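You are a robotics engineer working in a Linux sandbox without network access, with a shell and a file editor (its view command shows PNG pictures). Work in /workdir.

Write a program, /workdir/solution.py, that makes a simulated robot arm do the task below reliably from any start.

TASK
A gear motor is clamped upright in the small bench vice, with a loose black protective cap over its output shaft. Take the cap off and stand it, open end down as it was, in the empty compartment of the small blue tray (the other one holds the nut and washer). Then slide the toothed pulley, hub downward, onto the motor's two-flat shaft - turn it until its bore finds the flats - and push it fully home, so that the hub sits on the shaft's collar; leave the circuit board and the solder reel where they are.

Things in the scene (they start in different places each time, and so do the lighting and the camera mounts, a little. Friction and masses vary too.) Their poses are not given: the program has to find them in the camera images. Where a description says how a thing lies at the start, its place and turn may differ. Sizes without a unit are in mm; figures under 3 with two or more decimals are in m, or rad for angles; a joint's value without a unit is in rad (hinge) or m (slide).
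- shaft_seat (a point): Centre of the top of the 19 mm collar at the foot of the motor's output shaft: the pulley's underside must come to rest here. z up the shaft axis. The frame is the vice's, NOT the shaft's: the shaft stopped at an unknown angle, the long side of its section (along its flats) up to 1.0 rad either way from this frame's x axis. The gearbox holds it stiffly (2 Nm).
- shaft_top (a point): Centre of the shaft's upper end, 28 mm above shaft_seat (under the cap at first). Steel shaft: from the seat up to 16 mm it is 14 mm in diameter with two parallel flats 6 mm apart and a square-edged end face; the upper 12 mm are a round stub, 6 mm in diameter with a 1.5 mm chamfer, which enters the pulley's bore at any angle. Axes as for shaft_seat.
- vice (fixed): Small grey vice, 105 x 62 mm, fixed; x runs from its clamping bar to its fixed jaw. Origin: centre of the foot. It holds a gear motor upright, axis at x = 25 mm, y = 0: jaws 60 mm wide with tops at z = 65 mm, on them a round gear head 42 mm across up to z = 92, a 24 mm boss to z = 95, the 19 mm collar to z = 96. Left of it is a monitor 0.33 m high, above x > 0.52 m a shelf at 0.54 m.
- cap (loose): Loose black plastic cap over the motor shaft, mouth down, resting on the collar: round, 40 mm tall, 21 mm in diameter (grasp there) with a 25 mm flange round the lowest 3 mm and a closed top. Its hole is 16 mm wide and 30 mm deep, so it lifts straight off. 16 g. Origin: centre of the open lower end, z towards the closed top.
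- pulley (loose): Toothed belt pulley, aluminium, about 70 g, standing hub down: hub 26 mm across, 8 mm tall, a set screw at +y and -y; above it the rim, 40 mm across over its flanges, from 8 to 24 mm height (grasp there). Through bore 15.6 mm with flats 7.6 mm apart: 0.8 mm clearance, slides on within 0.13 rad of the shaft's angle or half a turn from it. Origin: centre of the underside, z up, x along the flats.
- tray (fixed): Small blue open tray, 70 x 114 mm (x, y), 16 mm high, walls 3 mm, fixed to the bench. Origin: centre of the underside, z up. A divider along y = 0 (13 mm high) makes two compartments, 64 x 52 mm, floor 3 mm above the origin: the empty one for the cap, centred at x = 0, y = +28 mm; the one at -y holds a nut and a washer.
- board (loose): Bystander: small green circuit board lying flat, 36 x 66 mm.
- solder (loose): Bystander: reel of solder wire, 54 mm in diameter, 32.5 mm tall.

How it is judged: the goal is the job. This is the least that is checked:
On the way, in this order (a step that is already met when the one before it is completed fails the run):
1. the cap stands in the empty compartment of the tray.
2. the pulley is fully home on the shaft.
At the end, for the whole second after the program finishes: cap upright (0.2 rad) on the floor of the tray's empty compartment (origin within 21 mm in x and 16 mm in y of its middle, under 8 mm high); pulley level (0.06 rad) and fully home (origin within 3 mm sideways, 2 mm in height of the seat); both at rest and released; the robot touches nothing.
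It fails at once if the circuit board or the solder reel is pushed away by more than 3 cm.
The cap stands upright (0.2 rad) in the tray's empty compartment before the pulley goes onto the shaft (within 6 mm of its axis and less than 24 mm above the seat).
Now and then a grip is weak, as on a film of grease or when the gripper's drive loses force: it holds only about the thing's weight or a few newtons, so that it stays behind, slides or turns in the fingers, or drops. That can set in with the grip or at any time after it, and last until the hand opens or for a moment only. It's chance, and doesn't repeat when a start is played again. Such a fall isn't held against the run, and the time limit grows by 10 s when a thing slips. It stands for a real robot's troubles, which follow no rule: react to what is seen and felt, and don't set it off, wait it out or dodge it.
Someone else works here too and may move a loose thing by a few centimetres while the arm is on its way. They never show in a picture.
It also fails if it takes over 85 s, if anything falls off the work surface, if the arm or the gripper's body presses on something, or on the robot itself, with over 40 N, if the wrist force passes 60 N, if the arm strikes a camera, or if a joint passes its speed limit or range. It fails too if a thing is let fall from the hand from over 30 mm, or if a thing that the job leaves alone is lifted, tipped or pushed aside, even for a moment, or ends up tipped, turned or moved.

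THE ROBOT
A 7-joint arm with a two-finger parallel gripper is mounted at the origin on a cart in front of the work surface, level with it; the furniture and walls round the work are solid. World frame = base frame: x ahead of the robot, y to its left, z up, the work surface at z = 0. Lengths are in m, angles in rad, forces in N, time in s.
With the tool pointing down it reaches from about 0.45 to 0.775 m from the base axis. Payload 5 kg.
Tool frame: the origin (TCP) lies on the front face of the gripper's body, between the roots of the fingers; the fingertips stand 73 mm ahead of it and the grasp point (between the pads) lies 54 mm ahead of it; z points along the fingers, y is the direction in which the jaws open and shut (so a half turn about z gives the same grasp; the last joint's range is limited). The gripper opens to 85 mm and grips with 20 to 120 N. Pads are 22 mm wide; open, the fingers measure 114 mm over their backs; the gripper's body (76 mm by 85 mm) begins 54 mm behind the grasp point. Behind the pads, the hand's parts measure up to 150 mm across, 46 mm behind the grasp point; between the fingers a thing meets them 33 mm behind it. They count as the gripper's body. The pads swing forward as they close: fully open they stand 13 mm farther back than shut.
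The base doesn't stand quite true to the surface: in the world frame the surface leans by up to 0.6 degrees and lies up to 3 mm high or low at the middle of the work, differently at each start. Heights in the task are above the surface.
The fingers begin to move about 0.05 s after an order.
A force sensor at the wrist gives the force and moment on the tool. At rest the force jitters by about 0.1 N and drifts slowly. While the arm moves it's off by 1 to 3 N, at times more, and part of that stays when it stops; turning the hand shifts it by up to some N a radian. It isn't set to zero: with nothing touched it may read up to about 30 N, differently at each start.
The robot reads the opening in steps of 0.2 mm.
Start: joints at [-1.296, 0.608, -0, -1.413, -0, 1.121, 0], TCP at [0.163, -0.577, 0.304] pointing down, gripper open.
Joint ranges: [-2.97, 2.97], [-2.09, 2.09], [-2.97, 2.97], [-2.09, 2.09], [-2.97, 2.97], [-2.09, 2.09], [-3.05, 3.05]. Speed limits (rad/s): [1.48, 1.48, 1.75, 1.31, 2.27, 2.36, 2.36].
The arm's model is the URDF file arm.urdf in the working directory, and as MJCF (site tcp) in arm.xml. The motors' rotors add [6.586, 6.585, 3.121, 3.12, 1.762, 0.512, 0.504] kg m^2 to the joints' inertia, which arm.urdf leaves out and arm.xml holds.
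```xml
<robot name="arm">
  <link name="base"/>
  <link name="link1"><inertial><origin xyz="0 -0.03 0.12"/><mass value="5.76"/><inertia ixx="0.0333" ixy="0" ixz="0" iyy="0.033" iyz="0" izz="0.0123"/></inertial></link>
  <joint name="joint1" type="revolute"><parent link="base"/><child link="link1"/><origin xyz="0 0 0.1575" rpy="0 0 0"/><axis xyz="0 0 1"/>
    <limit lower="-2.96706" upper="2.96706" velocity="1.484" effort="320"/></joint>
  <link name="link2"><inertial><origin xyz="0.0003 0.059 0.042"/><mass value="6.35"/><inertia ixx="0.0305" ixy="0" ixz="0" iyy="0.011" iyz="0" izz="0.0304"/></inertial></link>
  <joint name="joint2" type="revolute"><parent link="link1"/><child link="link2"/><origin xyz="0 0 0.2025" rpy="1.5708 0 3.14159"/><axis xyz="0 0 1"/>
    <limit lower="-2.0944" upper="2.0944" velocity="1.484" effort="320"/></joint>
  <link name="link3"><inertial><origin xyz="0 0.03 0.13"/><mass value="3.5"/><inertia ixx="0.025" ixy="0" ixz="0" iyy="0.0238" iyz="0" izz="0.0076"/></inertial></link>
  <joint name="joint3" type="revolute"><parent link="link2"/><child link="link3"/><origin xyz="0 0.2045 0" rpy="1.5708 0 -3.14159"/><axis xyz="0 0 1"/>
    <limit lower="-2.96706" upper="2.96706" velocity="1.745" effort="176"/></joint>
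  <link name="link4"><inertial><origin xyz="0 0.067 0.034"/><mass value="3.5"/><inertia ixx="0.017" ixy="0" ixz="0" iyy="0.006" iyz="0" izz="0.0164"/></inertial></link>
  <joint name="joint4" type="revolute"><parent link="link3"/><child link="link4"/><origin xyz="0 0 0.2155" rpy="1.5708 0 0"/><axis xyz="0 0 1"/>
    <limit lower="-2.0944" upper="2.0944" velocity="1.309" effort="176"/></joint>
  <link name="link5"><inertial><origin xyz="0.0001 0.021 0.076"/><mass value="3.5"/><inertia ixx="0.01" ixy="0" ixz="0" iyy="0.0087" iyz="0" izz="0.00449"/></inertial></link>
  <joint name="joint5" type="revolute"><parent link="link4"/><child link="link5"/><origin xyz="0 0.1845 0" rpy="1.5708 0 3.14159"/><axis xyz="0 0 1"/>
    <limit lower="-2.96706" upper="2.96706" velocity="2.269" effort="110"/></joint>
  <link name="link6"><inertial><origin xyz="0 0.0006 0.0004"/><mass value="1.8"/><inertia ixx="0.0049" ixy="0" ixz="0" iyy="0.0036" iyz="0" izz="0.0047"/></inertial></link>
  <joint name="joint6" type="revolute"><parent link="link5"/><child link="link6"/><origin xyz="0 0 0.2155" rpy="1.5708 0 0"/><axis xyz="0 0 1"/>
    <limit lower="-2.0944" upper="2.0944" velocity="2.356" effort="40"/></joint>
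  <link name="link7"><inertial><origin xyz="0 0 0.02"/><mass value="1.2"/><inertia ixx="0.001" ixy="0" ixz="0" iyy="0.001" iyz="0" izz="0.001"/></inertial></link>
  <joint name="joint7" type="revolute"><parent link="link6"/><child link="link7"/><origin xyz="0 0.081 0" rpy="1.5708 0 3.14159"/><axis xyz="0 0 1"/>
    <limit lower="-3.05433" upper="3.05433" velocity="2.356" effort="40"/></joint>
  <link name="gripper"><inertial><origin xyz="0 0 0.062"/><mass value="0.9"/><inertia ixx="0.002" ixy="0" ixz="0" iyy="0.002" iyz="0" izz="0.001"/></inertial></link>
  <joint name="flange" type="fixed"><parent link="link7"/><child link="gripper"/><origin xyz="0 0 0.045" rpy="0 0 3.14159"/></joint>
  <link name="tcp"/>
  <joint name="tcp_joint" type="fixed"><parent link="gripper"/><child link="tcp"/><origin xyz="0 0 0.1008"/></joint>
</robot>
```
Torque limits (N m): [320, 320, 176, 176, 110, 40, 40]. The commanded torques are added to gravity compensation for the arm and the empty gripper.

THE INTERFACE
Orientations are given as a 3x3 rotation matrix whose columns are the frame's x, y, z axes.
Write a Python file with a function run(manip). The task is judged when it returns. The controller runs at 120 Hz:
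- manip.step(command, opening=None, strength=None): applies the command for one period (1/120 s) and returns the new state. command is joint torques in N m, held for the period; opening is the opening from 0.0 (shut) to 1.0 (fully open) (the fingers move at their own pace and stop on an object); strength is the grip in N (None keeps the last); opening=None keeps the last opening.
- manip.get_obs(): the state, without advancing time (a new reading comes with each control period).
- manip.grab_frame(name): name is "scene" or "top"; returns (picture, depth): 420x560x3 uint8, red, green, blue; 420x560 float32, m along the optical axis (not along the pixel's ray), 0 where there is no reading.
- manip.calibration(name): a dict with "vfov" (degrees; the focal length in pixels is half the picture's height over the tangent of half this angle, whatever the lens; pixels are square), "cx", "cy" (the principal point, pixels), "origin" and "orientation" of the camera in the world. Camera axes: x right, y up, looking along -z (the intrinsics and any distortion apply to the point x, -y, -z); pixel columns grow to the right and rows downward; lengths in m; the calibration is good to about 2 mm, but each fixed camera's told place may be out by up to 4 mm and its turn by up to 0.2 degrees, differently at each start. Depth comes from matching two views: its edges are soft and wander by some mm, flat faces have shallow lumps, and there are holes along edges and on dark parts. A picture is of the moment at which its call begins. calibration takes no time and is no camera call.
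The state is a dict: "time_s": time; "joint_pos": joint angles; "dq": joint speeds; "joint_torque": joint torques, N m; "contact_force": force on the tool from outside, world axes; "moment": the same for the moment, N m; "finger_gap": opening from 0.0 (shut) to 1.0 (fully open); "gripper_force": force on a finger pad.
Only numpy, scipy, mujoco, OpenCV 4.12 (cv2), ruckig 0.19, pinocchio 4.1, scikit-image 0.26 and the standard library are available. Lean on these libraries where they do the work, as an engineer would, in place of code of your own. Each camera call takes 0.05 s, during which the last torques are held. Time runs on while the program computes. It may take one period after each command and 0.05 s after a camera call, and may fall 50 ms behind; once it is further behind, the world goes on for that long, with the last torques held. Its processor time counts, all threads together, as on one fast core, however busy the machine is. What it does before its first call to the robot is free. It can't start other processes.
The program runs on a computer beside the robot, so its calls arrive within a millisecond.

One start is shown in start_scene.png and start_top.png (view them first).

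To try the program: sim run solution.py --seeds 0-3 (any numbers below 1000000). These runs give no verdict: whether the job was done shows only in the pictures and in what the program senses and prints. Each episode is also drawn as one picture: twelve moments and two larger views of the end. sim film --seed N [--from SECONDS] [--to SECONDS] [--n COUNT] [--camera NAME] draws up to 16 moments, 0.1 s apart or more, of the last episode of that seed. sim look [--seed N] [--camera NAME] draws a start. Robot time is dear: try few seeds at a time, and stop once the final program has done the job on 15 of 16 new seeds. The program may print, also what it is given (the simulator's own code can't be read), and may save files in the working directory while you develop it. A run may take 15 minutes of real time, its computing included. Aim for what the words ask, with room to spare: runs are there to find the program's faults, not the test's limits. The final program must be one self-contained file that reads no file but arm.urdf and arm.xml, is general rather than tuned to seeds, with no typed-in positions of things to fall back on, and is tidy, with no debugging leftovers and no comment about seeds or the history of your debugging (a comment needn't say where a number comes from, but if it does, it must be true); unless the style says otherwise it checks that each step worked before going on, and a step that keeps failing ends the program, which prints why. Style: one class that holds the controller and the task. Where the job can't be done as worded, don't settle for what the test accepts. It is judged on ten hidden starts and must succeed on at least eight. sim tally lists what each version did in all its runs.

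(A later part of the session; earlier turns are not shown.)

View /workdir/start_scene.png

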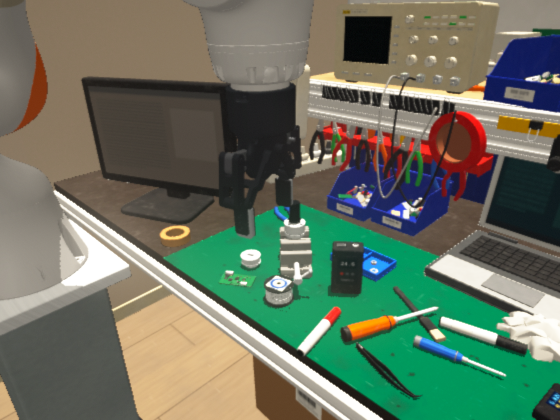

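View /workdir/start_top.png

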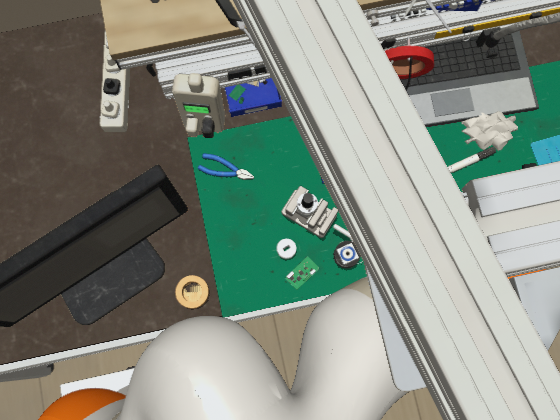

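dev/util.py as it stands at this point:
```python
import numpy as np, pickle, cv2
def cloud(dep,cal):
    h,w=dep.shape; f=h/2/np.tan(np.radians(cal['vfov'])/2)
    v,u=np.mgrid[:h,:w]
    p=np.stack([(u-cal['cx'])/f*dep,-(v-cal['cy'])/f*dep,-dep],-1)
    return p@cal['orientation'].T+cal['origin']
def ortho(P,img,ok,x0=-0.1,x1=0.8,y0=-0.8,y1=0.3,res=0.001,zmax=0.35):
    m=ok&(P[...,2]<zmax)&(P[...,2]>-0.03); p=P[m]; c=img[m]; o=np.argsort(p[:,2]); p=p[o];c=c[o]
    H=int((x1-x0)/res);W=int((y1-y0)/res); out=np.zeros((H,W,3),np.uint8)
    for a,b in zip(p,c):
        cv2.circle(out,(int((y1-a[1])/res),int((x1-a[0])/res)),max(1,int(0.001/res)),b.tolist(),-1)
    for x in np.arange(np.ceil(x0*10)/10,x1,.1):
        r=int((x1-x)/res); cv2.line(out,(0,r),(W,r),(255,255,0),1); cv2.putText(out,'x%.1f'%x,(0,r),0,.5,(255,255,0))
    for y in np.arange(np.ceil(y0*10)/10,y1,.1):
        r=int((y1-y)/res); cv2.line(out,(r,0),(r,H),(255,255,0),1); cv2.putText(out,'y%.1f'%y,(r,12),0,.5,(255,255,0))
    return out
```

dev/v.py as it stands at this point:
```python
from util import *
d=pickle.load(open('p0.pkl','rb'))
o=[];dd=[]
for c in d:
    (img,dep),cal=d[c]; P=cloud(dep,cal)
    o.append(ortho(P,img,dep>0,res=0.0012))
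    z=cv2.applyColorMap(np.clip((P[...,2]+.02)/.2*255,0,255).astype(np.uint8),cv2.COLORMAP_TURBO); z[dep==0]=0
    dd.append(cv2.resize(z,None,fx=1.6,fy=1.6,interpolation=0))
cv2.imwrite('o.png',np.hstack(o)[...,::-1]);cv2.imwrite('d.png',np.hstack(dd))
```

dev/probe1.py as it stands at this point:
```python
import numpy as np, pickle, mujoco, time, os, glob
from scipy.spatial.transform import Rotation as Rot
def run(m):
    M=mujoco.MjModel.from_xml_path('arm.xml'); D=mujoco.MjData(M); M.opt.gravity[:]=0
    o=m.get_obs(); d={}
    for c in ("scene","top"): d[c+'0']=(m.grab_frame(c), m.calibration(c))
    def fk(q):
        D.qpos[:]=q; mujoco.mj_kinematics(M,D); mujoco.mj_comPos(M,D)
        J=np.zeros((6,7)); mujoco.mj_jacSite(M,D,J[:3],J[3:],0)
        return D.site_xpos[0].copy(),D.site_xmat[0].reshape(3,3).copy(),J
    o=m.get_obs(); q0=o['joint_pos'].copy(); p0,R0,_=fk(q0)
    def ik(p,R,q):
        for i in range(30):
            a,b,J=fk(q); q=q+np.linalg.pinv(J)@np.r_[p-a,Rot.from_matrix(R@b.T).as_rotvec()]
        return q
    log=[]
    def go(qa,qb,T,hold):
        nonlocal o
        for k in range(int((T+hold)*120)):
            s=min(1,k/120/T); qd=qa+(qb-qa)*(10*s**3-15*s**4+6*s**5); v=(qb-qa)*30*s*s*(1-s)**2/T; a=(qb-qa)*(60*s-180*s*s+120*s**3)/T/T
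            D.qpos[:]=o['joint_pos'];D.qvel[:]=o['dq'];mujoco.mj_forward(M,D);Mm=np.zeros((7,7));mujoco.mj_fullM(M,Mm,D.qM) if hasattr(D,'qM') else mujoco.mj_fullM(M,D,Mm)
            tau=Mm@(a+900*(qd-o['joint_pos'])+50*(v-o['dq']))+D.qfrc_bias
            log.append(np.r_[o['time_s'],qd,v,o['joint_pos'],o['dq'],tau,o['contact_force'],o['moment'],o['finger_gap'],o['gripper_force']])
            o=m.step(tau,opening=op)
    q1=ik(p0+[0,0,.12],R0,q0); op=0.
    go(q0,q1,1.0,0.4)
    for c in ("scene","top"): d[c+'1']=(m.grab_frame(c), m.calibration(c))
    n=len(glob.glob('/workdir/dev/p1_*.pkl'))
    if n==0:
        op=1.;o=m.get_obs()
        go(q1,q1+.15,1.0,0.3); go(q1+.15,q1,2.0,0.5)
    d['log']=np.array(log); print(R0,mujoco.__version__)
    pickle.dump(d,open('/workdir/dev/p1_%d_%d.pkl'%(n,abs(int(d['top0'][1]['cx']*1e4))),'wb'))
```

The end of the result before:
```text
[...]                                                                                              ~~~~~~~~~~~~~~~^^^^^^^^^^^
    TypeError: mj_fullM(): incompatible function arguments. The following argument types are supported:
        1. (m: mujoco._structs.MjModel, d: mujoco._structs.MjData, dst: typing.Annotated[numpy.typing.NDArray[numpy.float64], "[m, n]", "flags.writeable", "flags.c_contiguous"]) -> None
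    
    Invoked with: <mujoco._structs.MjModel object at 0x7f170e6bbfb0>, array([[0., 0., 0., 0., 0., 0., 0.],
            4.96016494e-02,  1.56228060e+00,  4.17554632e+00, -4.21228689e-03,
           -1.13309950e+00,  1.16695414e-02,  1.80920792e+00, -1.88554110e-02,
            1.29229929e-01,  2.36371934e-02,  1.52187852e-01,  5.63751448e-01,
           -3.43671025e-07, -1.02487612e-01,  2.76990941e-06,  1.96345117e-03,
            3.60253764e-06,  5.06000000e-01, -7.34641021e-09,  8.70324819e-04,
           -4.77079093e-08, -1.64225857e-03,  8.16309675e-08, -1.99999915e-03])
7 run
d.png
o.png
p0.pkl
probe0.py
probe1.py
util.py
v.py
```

```bash
cd /workdir; sed -i "s/mujoco.mj_fullM(M,Mm,D.qM) if hasattr(D,'qM') else //" dev/probe1.py; sim run dev/probe1.py --seeds 0 | tee /tmp/o; grep -q ': ran' /tmp/o && sim run dev/probe1.py --seeds 1-7 | grep -v '^  *\[' ; ls dev; python -c "import matplotlib; print(matplotlib.__version__)"
```

```text
seed 0: ran (6.7 s)
  peaks (forces smoothed over 0.04 s; joint_speed as a share of its limit): {'wrist_N': 2.16, 'joint_speed': 0.24}
  printed:
    [[ 2.71378890e-01 -9.62472571e-01 -2.17965967e-04]
     [-9.62472169e-01 -2.71378976e-01  8.80835388e-04]
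     [-9.06931282e-04 -2.92539524e-05 -9.99999588e-01]] 3.10.0
seed 0 drawn, picture: /workdir/pics/film_10_0.png
1 run
seed 1: ran (2.9 s)
  peaks (forces smoothed over 0.04 s; joint_speed as a share of its limit): {'wrist_N': 1.46, 'joint_speed': 0.24}
  printed:
seed 2: ran (2.9 s)
  peaks (forces smoothed over 0.04 s; joint_speed as a share of its limit): {'wrist_N': 1.46, 'joint_speed': 0.24}
  printed:
seed 3: ran (2.9 s)
  peaks (forces smoothed over 0.04 s; joint_speed as a share of its limit): {'wrist_N': 1.52, 'joint_speed': 0.24}
  printed:
seed 4: ran (2.9 s)
  peaks (forces smoothed over 0.04 s; joint_speed as a share of its limit): {'wrist_N': 1.46, 'joint_speed': 0.24}
  printed:
seed 5: ran (2.9 s)
  peaks (forces smoothed over 0.04 s; joint_speed as a share of its limit): {'wrist_N': 1.5, 'joint_speed': 0.24}
  printed:
seed 6: ran (2.9 s)
  peaks (forces smoothed over 0.04 s; joint_speed as a share of its limit): {'wrist_N': 1.45, 'joint_speed': 0.24}
  printed:
seed 7: ran (2.9 s)
  peaks (forces smoothed over 0.04 s; joint_speed as a share of its limit): {'wrist_N': 1.51, 'joint_speed': 0.24}
  printed:
seed 1 drawn, picture: /workdir/pics/film_17_1.png
seed 2 drawn, picture: /workdir/pics/film_17_2.png
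seed 3 drawn, picture: /workdir/pics/film_17_3.png
seed 4 drawn, picture: /workdir/pics/film_17_4.png
seed 5 drawn, picture: /workdir/pics/film_17_5.png
seed 6 drawn, picture: /workdir/pics/film_17_6.png
seed 7 drawn, picture: /workdir/pics/film_17_7.png
7 run
d.png
o.png
p0.pkl
p1_0_2803383.pkl
p1_1_2803383.pkl
p1_2_2803383.pkl
p1_3_2803383.pkl
p1_4_2803383.pkl
p1_5_2803383.pkl
p1_6_2803383.pkl
p1_7_2803383.pkl
probe0.py
probe1.py
util.py
v.py
Traceback (most recent call last):
  File "<string>", line 1, in <module>
    import matplotlib; print(matplotlib.__version__)
    ^^^^^^^^^^^^^^^^^
ModuleNotFoundError: No module named 'matplotlib'
```

```bash
cd /workdir/dev; cat >> util.py <<'E'
def plot(t,panels,fn,W=1600,H=200):
    cols=[(0,0,220),(0,150,0),(220,0,0),(0,150,200),(180,0,180),(150,150,0),(0,0,0)]
    out=[]
    for name,Y in panels:
        Y=np.asarray(Y,float).reshape(len(t),-1); im=np.full((H,W,3),255,np.uint8); lo,hi=np.nanmin(Y),np.nanmax(Y)+1e-9
        X=(t-t[0])/(t[-1]-t[0])*(W-1); st=1 if t[-1]-t[0]>4 else .25
        for s in np.arange(np.ceil(t[0]),t[-1],st):
            x=int((s-t[0])/(t[-1]-t[0])*(W-1)); cv2.line(im,(x,0),(x,H),(225,225,225)); cv2.putText(im,'%g'%s,(x,H-3),0,.35,(90,90,90))
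        if lo<0<hi: y=int(H-12-(0-lo)/(hi-lo)*(H-24)); cv2.line(im,(0,y),(W,y),(200,200,200))
        for i in range(Y.shape[1]):
            cv2.polylines(im,[np.c_[X,H-12-(Y[:,i]-lo)/(hi-lo)*(H-24)].astype(np.int32)],False,cols[i%7])
        cv2.putText(im,'%s [%.4g, %.4g]'%(name,lo,hi),(5,14),0,.5,(0,0,0)); im[-1]=0; out.append(im)
    cv2.imwrite(fn,np.vstack(out))
E
cat > v.py <<'E'
from util import *
import glob
fs=sorted(glob.glob('p1_*'))
L=pickle.load(open(fs[0],'rb'))['log'];t=L[:,0]
plot(t,[('err',L[:,1:8]-L[:,15:22]),('v',L[:,22:29]),('tau',L[:,29:36]),('F',L[:,36:39]-L[0,36:39]),('M',L[:,39:42]-L[0,39:42]),('gap',L[:,42]),('gf',L[:,43])],'d.png')
im=[]
for f in fs:
    d=pickle.load(open(f,'rb')); print(d['top1'][1]['origin'],d['scene1'][1]['origin'])
    im.append(np.vstack([cv2.resize(d['scene1'][0][0][170:330,190:430],None,fx=2.2,fy=2.2,interpolation=2),cv2.resize(d['top1'][0][0][110:310,170:410],None,fx=2.2,fy=2.2,interpolation=2)]))
cv2.imwrite('o.png',np.vstack([np.hstack(im[:4]),np.hstack(im[4:])])[...,::-1])
E
python v.py
```

View /workdir/dev/o.png

View /workdir/dev/d.png

View /workdir/pics/film_10_0.png

```text
[ 0.11243113 -0.26716432  1.38631721] [-0.15139219 -0.92534838  0.48175642]
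[ 0.12432388 -0.26996482  1.38186565] [-0.13688937 -0.90102807  0.5134363 ]
[ 0.09648468 -0.28722223  1.40627155] [-0.15636173 -0.92796804  0.48726035]
[ 0.12587645 -0.27013914  1.3820091 ] [-0.13212162 -0.90459041  0.49101033]
[ 0.10054741 -0.28204406  1.3973386 ] [-0.1514751  -0.91476054  0.48764857]
[ 0.09027465 -0.28394141  1.40698104] [-0.14543946 -0.90039828  0.47885749]
[ 0.10871812 -0.29352454  1.41092781] [-0.13057387 -0.89735873  0.51278977]
[ 0.10981191 -0.27209358  1.37733796] [-0.1671109  -0.92152272  0.47470936]
```

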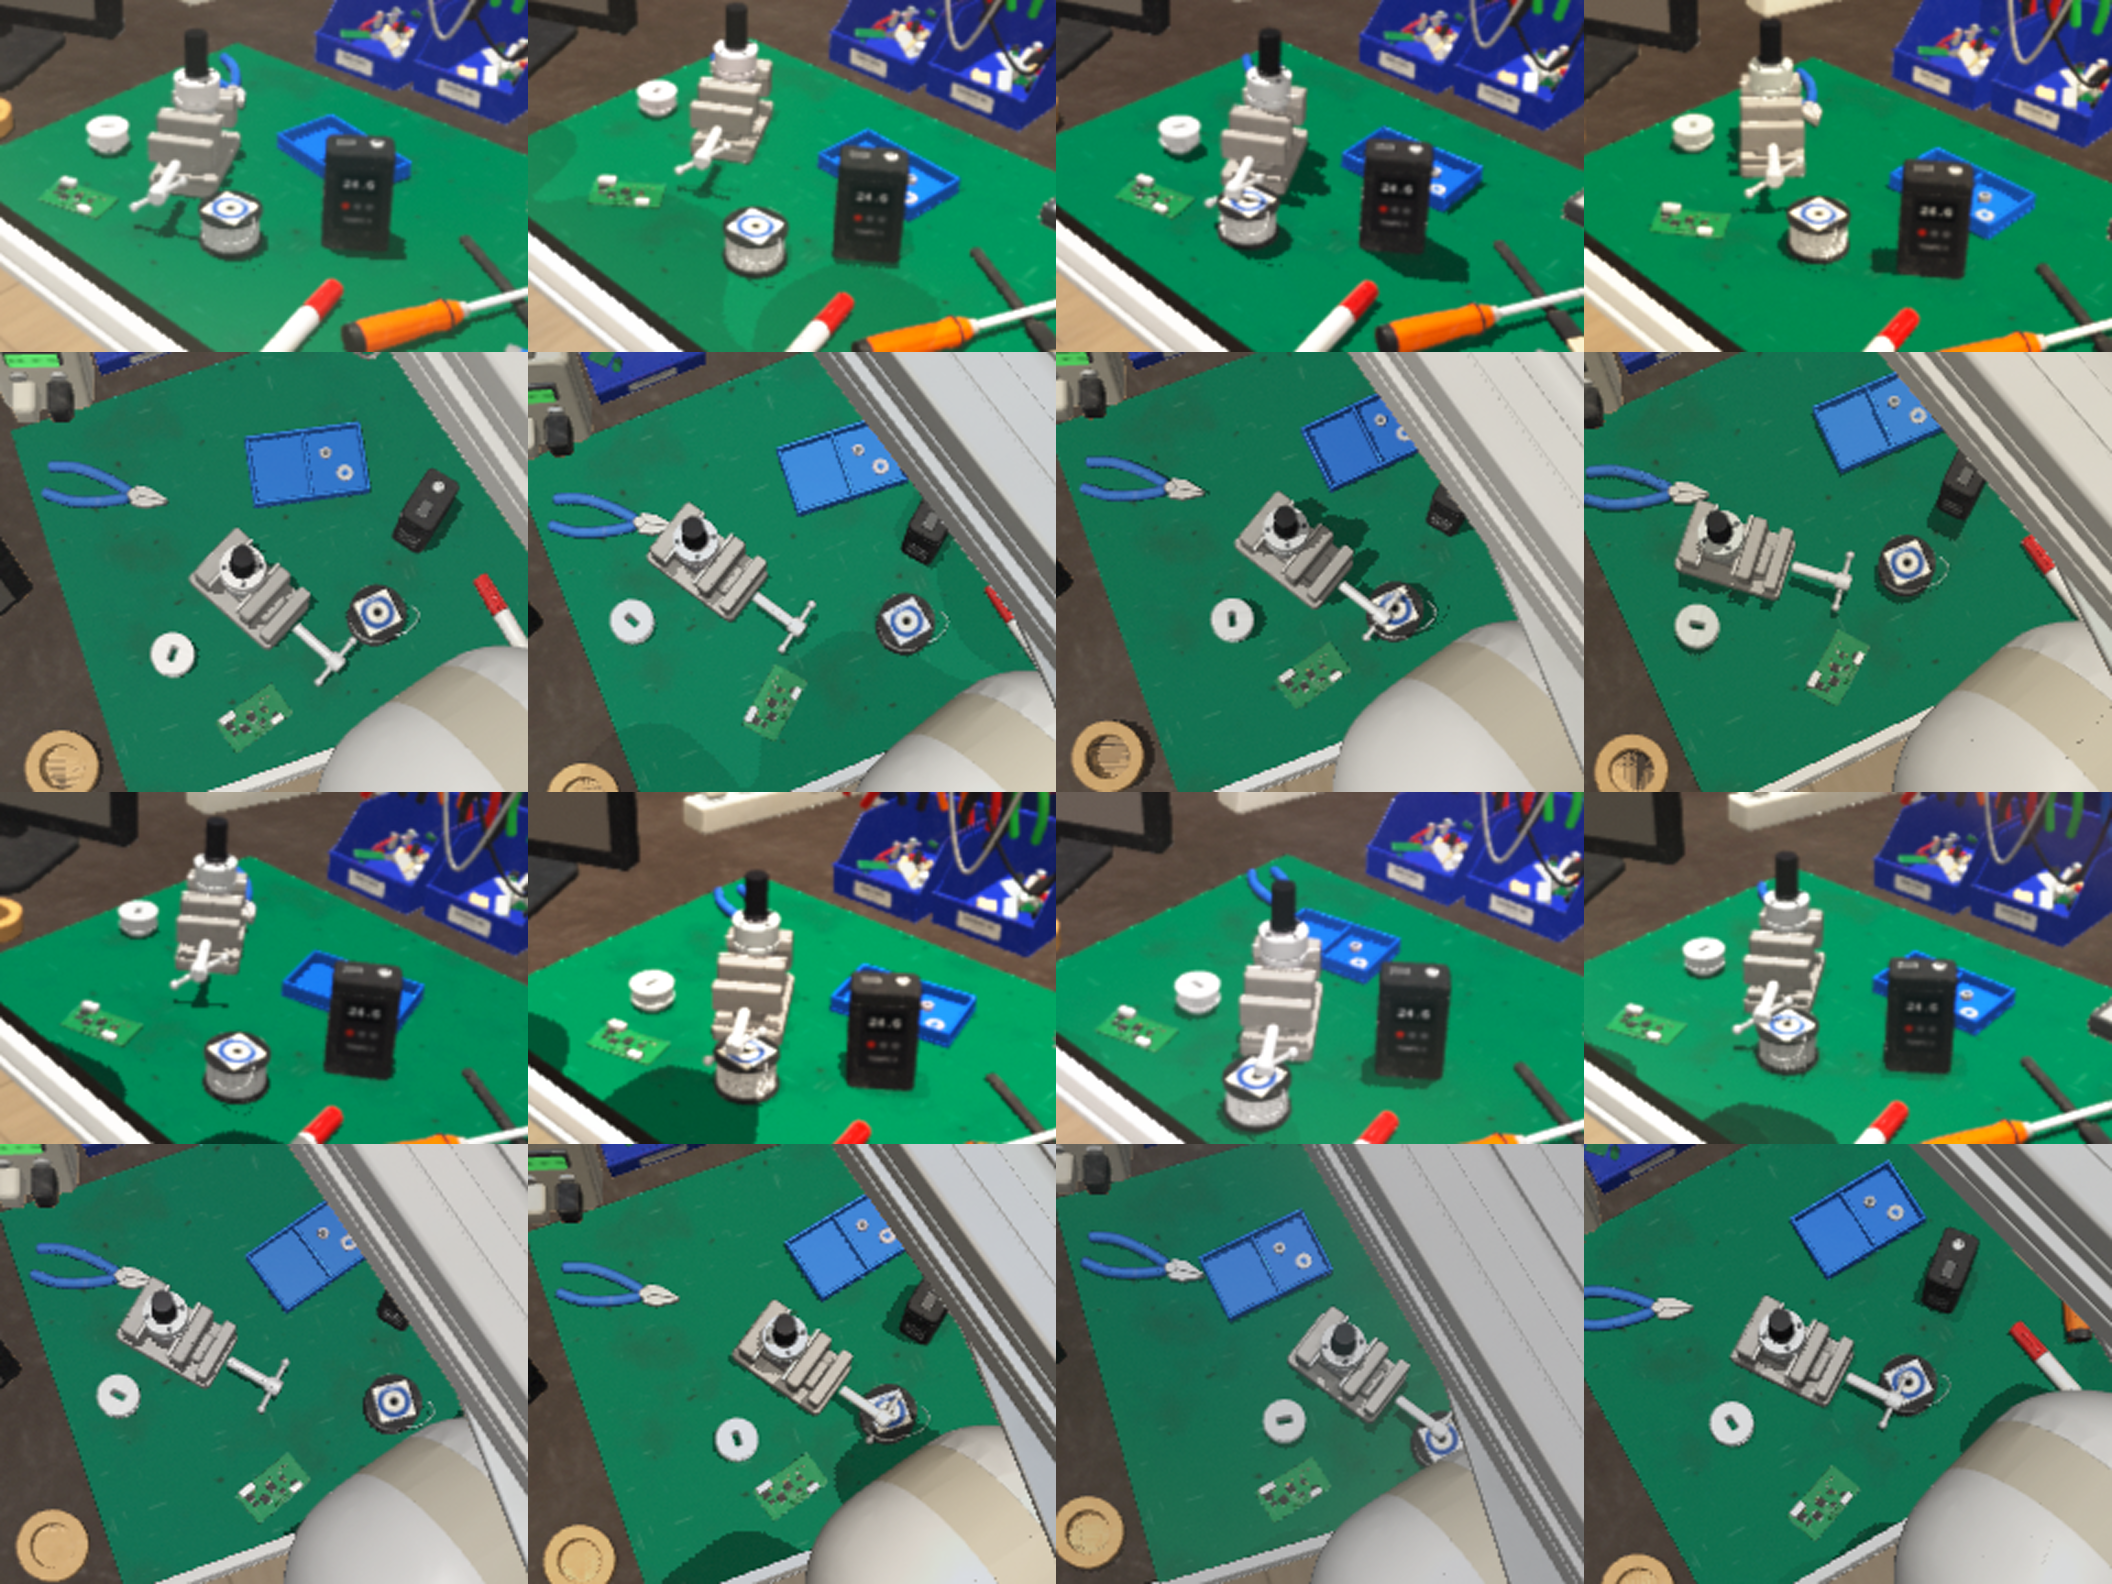

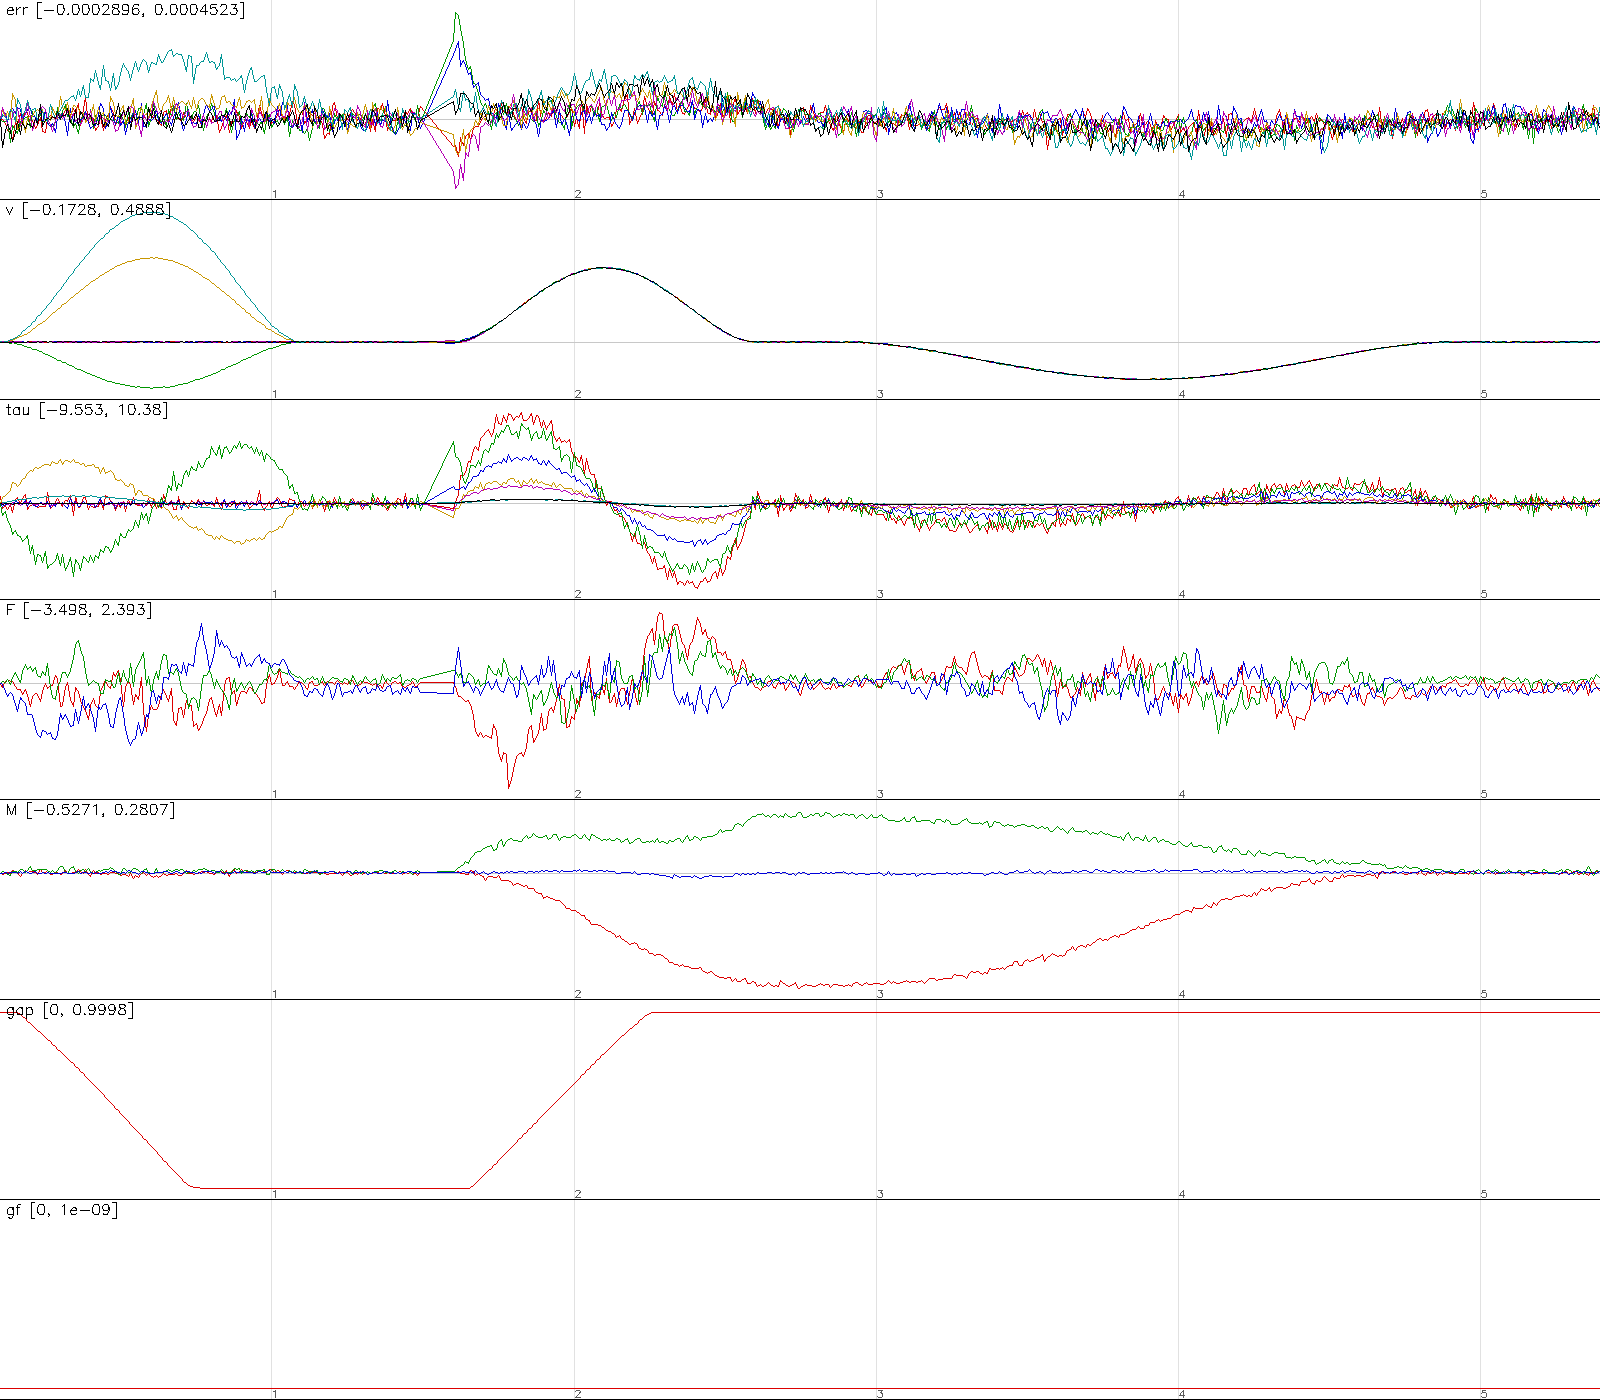

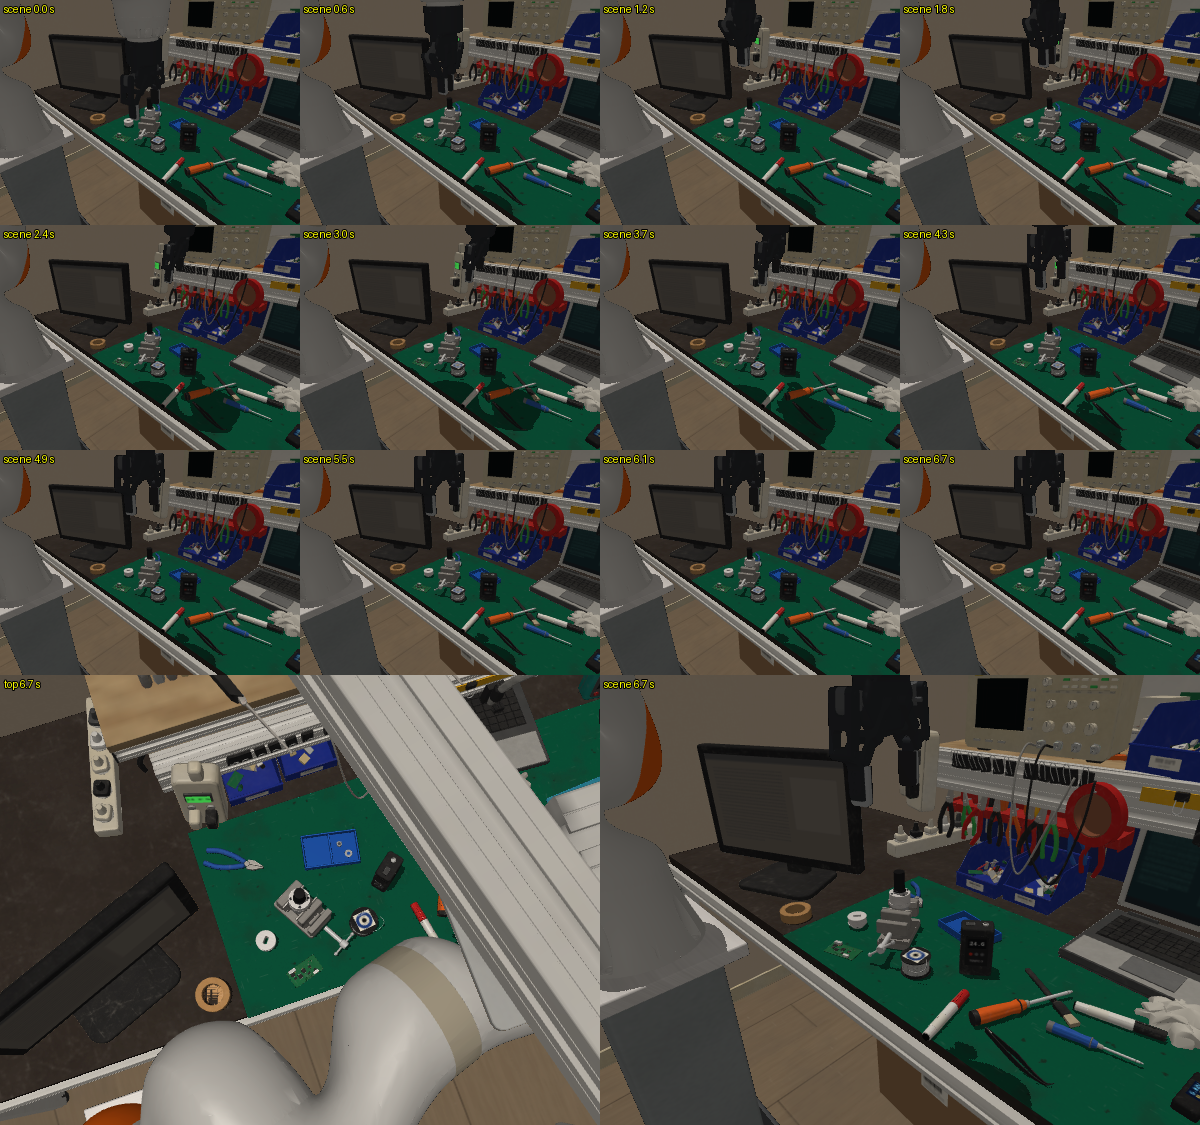

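```bash
cd /workdir/dev; cat > v.py <<'E'
from util import *
import glob
fs=sorted(glob.glob('p1_*'))
res=.001;x0,x1,y0,y1=.15,.75,-.75,0.0
Hm=np.zeros((600,750),np.float32)
for f in fs:
    d=pickle.load(open(f,'rb'))
    for c in ('top1','scene1'):
        (img,dep),cal=d[c];P=cloud(dep,cal);hsv=cv2.cvtColor(img,cv2.COLOR_RGB2HSV)
        g=(hsv[...,0]>65)&(hsv[...,0]<88)&(hsv[...,1]>120)&(dep>0)&(abs(P[...,2])<.02)&(P[...,1]>-.6)
        p=P[g];A=np.c_[p[:,0]-.4,p[:,1]+.38,np.ones(len(p))];k=np.linalg.lstsq(A,p[:,2],rcond=None)[0]
        b=(hsv[...,0]>95)&(hsv[...,0]<125)&(hsv[...,1]>120)&(dep>0)&(P[...,2]<.03)&(P[...,0]<.56)&(P[...,0]>.42)&(P[...,1]<-.32)&(P[...,1]>-.55)
        print(f[:4],c,np.round(k*1000,1),'sd %.1f'%((A@k-p[:,2]).std()*1e3),'mat',np.percentile(hsv[g],[2,50,98],axis=0).T.astype(int).tolist(),'blue',np.percentile(hsv[b],[2,50,98],axis=0).T.astype(int).tolist())
        ok=(dep>0)&(cv2.morphologyEx(dep,cv2.MORPH_GRADIENT,np.ones((5,5)))<.05)&(P[...,2]<.7)&(P[...,2]>.09)
        p=P[ok];i=((x1-p[:,0])/res).astype(int);j=((y1-p[:,1])/res).astype(int);m=(i>=0)&(i<600)&(j>=0)&(j<750)
        np.maximum.at(Hm,(i[m],j[m]),p[m,2])
o=cv2.applyColorMap((Hm/.7*255).astype(np.uint8),cv2.COLORMAP_TURBO);o=cv2.resize(o,None,fx=1.6,fy=1.6)
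for x in np.arange(.2,.75,.1): r=int((x1-x)*1600);cv2.line(o,(0,r),(1200,r),(255,255,255));cv2.putText(o,'%.1f'%x,(0,r),0,.5,(255,255,255))
for y in np.arange(-.7,0,.1): r=int((y1-y)*1600);cv2.line(o,(r,0),(r,960),(255,255,255));cv2.putText(o,'%.1f'%y,(r,12),0,.5,(255,255,255))
for k in range(8): cv2.putText(o,'z=%.1f'%(k/10),(20,760+k*24),0,.7,cv2.applyColorMap(np.uint8([[k/7*255]]),cv2.COLORMAP_TURBO)[0,0].tolist(),2)
cv2.imwrite('o.png',o)
d=pickle.load(open(fs[3],'rb'))
a=d['scene1'][0][0];b=d['top1'][0][0]
cv2.imwrite('d.png',np.hstack([cv2.resize(a[170:270,220:320],None,fx=8,fy=8,interpolation=0),cv2.resize(b[160:260,195:295],None,fx=8,fy=8,interpolation=0)])[...,::-1])
print(a[185,268:282].tolist()); print(b[188,224:240].tolist())
E
python v.py
```

View /workdir/dev/o.png

View /workdir/dev/d.png

```text
p1_0 top1 [-3.4  3.2  3.5] sd 4.7 mat [[76, 80, 80], [154, 201, 209], [107, 118, 125]] blue [[100, 107, 108], [182, 191, 199], [112, 202, 207]]
p1_0 scene1 [-2.7  8.9  8.2] sd 2.4 mat [[73, 77, 80], [143, 206, 255], [87, 145, 153]] blue [[97, 108, 109], [203, 213, 226], [135, 172, 250]]
p1_1 top1 [-2.8 -1.3  3.6] sd 4.8 mat [[77, 80, 80], [162, 214, 223], [105, 126, 133]] blue [[101, 105, 108], [170, 182, 207], [94, 220, 222]]
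p1_1 scene1 [-5.2 -2.5  7. ] sd 2.5 mat [[72, 77, 79], [156, 221, 255], [104, 147, 158]] blue [[99, 107, 108], [189, 220, 235], [128, 172, 253]]
p1_2 top1 [ 3.8  3.1 -4.2] sd 5.3 mat [[74, 79, 80], [157, 209, 219], [64, 113, 122]] blue [[100, 107, 109], [176, 189, 204], [82, 193, 200]]
p1_2 scene1 [ 4.   9.7 -0.4] sd 2.8 mat [[73, 79, 80], [163, 255, 255], [58, 137, 144]] blue [[99, 109, 110], [183, 222, 233], [95, 167, 248]]
p1_3 top1 [-7.1 -1.7 -1.1] sd 5.0 mat [[74, 79, 79], [156, 208, 217], [67, 114, 121]] blue [[99, 106, 108], [172, 175, 199], [87, 205, 207]]
p1_3 scene1 [-5.9  2.9  1.7] sd 2.9 mat [[71, 77, 78], [168, 255, 255], [75, 138, 145]] blue [[99, 106, 109], [153, 221, 235], [107, 196, 249]]
p1_4 top1 [ 12.1 -10.7  -5. ] sd 5.2 mat [[76, 80, 81], [155, 208, 217], [104, 113, 123]] blue [[102, 107, 109], [165, 172, 201], [97, 198, 201]]
p1_4 scene1 [13.9 -0.6  1.3] sd 2.7 mat [[73, 79, 80], [164, 255, 255], [55, 140, 145]] blue [[99, 107, 109], [216, 226, 237], [114, 187, 246]]
p1_5 top1 [-3.3 -1.5  0.6] sd 4.9 mat [[75, 79, 80], [158, 214, 224], [73, 122, 130]] blue [[100, 106, 108], [169, 176, 207], [80, 215, 217]]
p1_5 scene1 [ 4.9  8.6 -0.2] sd 2.9 mat [[71, 78, 79], [167, 255, 255], [79, 165, 173]] blue [[99, 107, 110], [153, 224, 237], [130, 216, 254]]
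p1_6 top1 [-2.3 -5.4 13. ] sd 4.1 mat [[77, 80, 82], [144, 189, 210], [94, 108, 114]] blue [[100, 107, 109], [158, 169, 195], [86, 199, 200]]
p1_6 scene1 [-6.   1.7  9. ] sd 2.4 mat [[73, 79, 80], [154, 227, 255], [98, 146, 156]] blue [[100, 109, 110], [170, 215, 224], [139, 195, 252]]
p1_7 top1 [4.6 6.4 3. ] sd 4.7 mat [[77, 80, 80], [163, 214, 223], [88, 112, 118]] blue [[102, 107, 109], [179, 187, 211], [79, 208, 210]]
p1_7 scene1 [10.1 11.1  2.3] sd 2.5 mat [[72, 78, 80], [143, 234, 255], [81, 155, 163]] blue [[100, 107, 110], [149, 220, 235], [123, 209, 254]]
[[83, 66, 52], [71, 57, 46], [30, 28, 25], [23, 22, 21], [22, 23, 22], [23, 22, 21], [26, 24, 25], [26, 25, 24], [26, 26, 25], [27, 27, 25], [28, 28, 26], [50, 41, 35], [85, 68, 54], [90, 71, 57]]
[[205, 205, 193], [131, 132, 123], [47, 47, 46], [49, 47, 47], [47, 47, 44], [49, 48, 47], [49, 48, 49], [51, 49, 49], [49, 48, 48], [49, 49, 49], [48, 47, 47], [29, 28, 27], [79, 78, 72], [148, 149, 138], [121, 122, 116], [97, 100, 96]]
```

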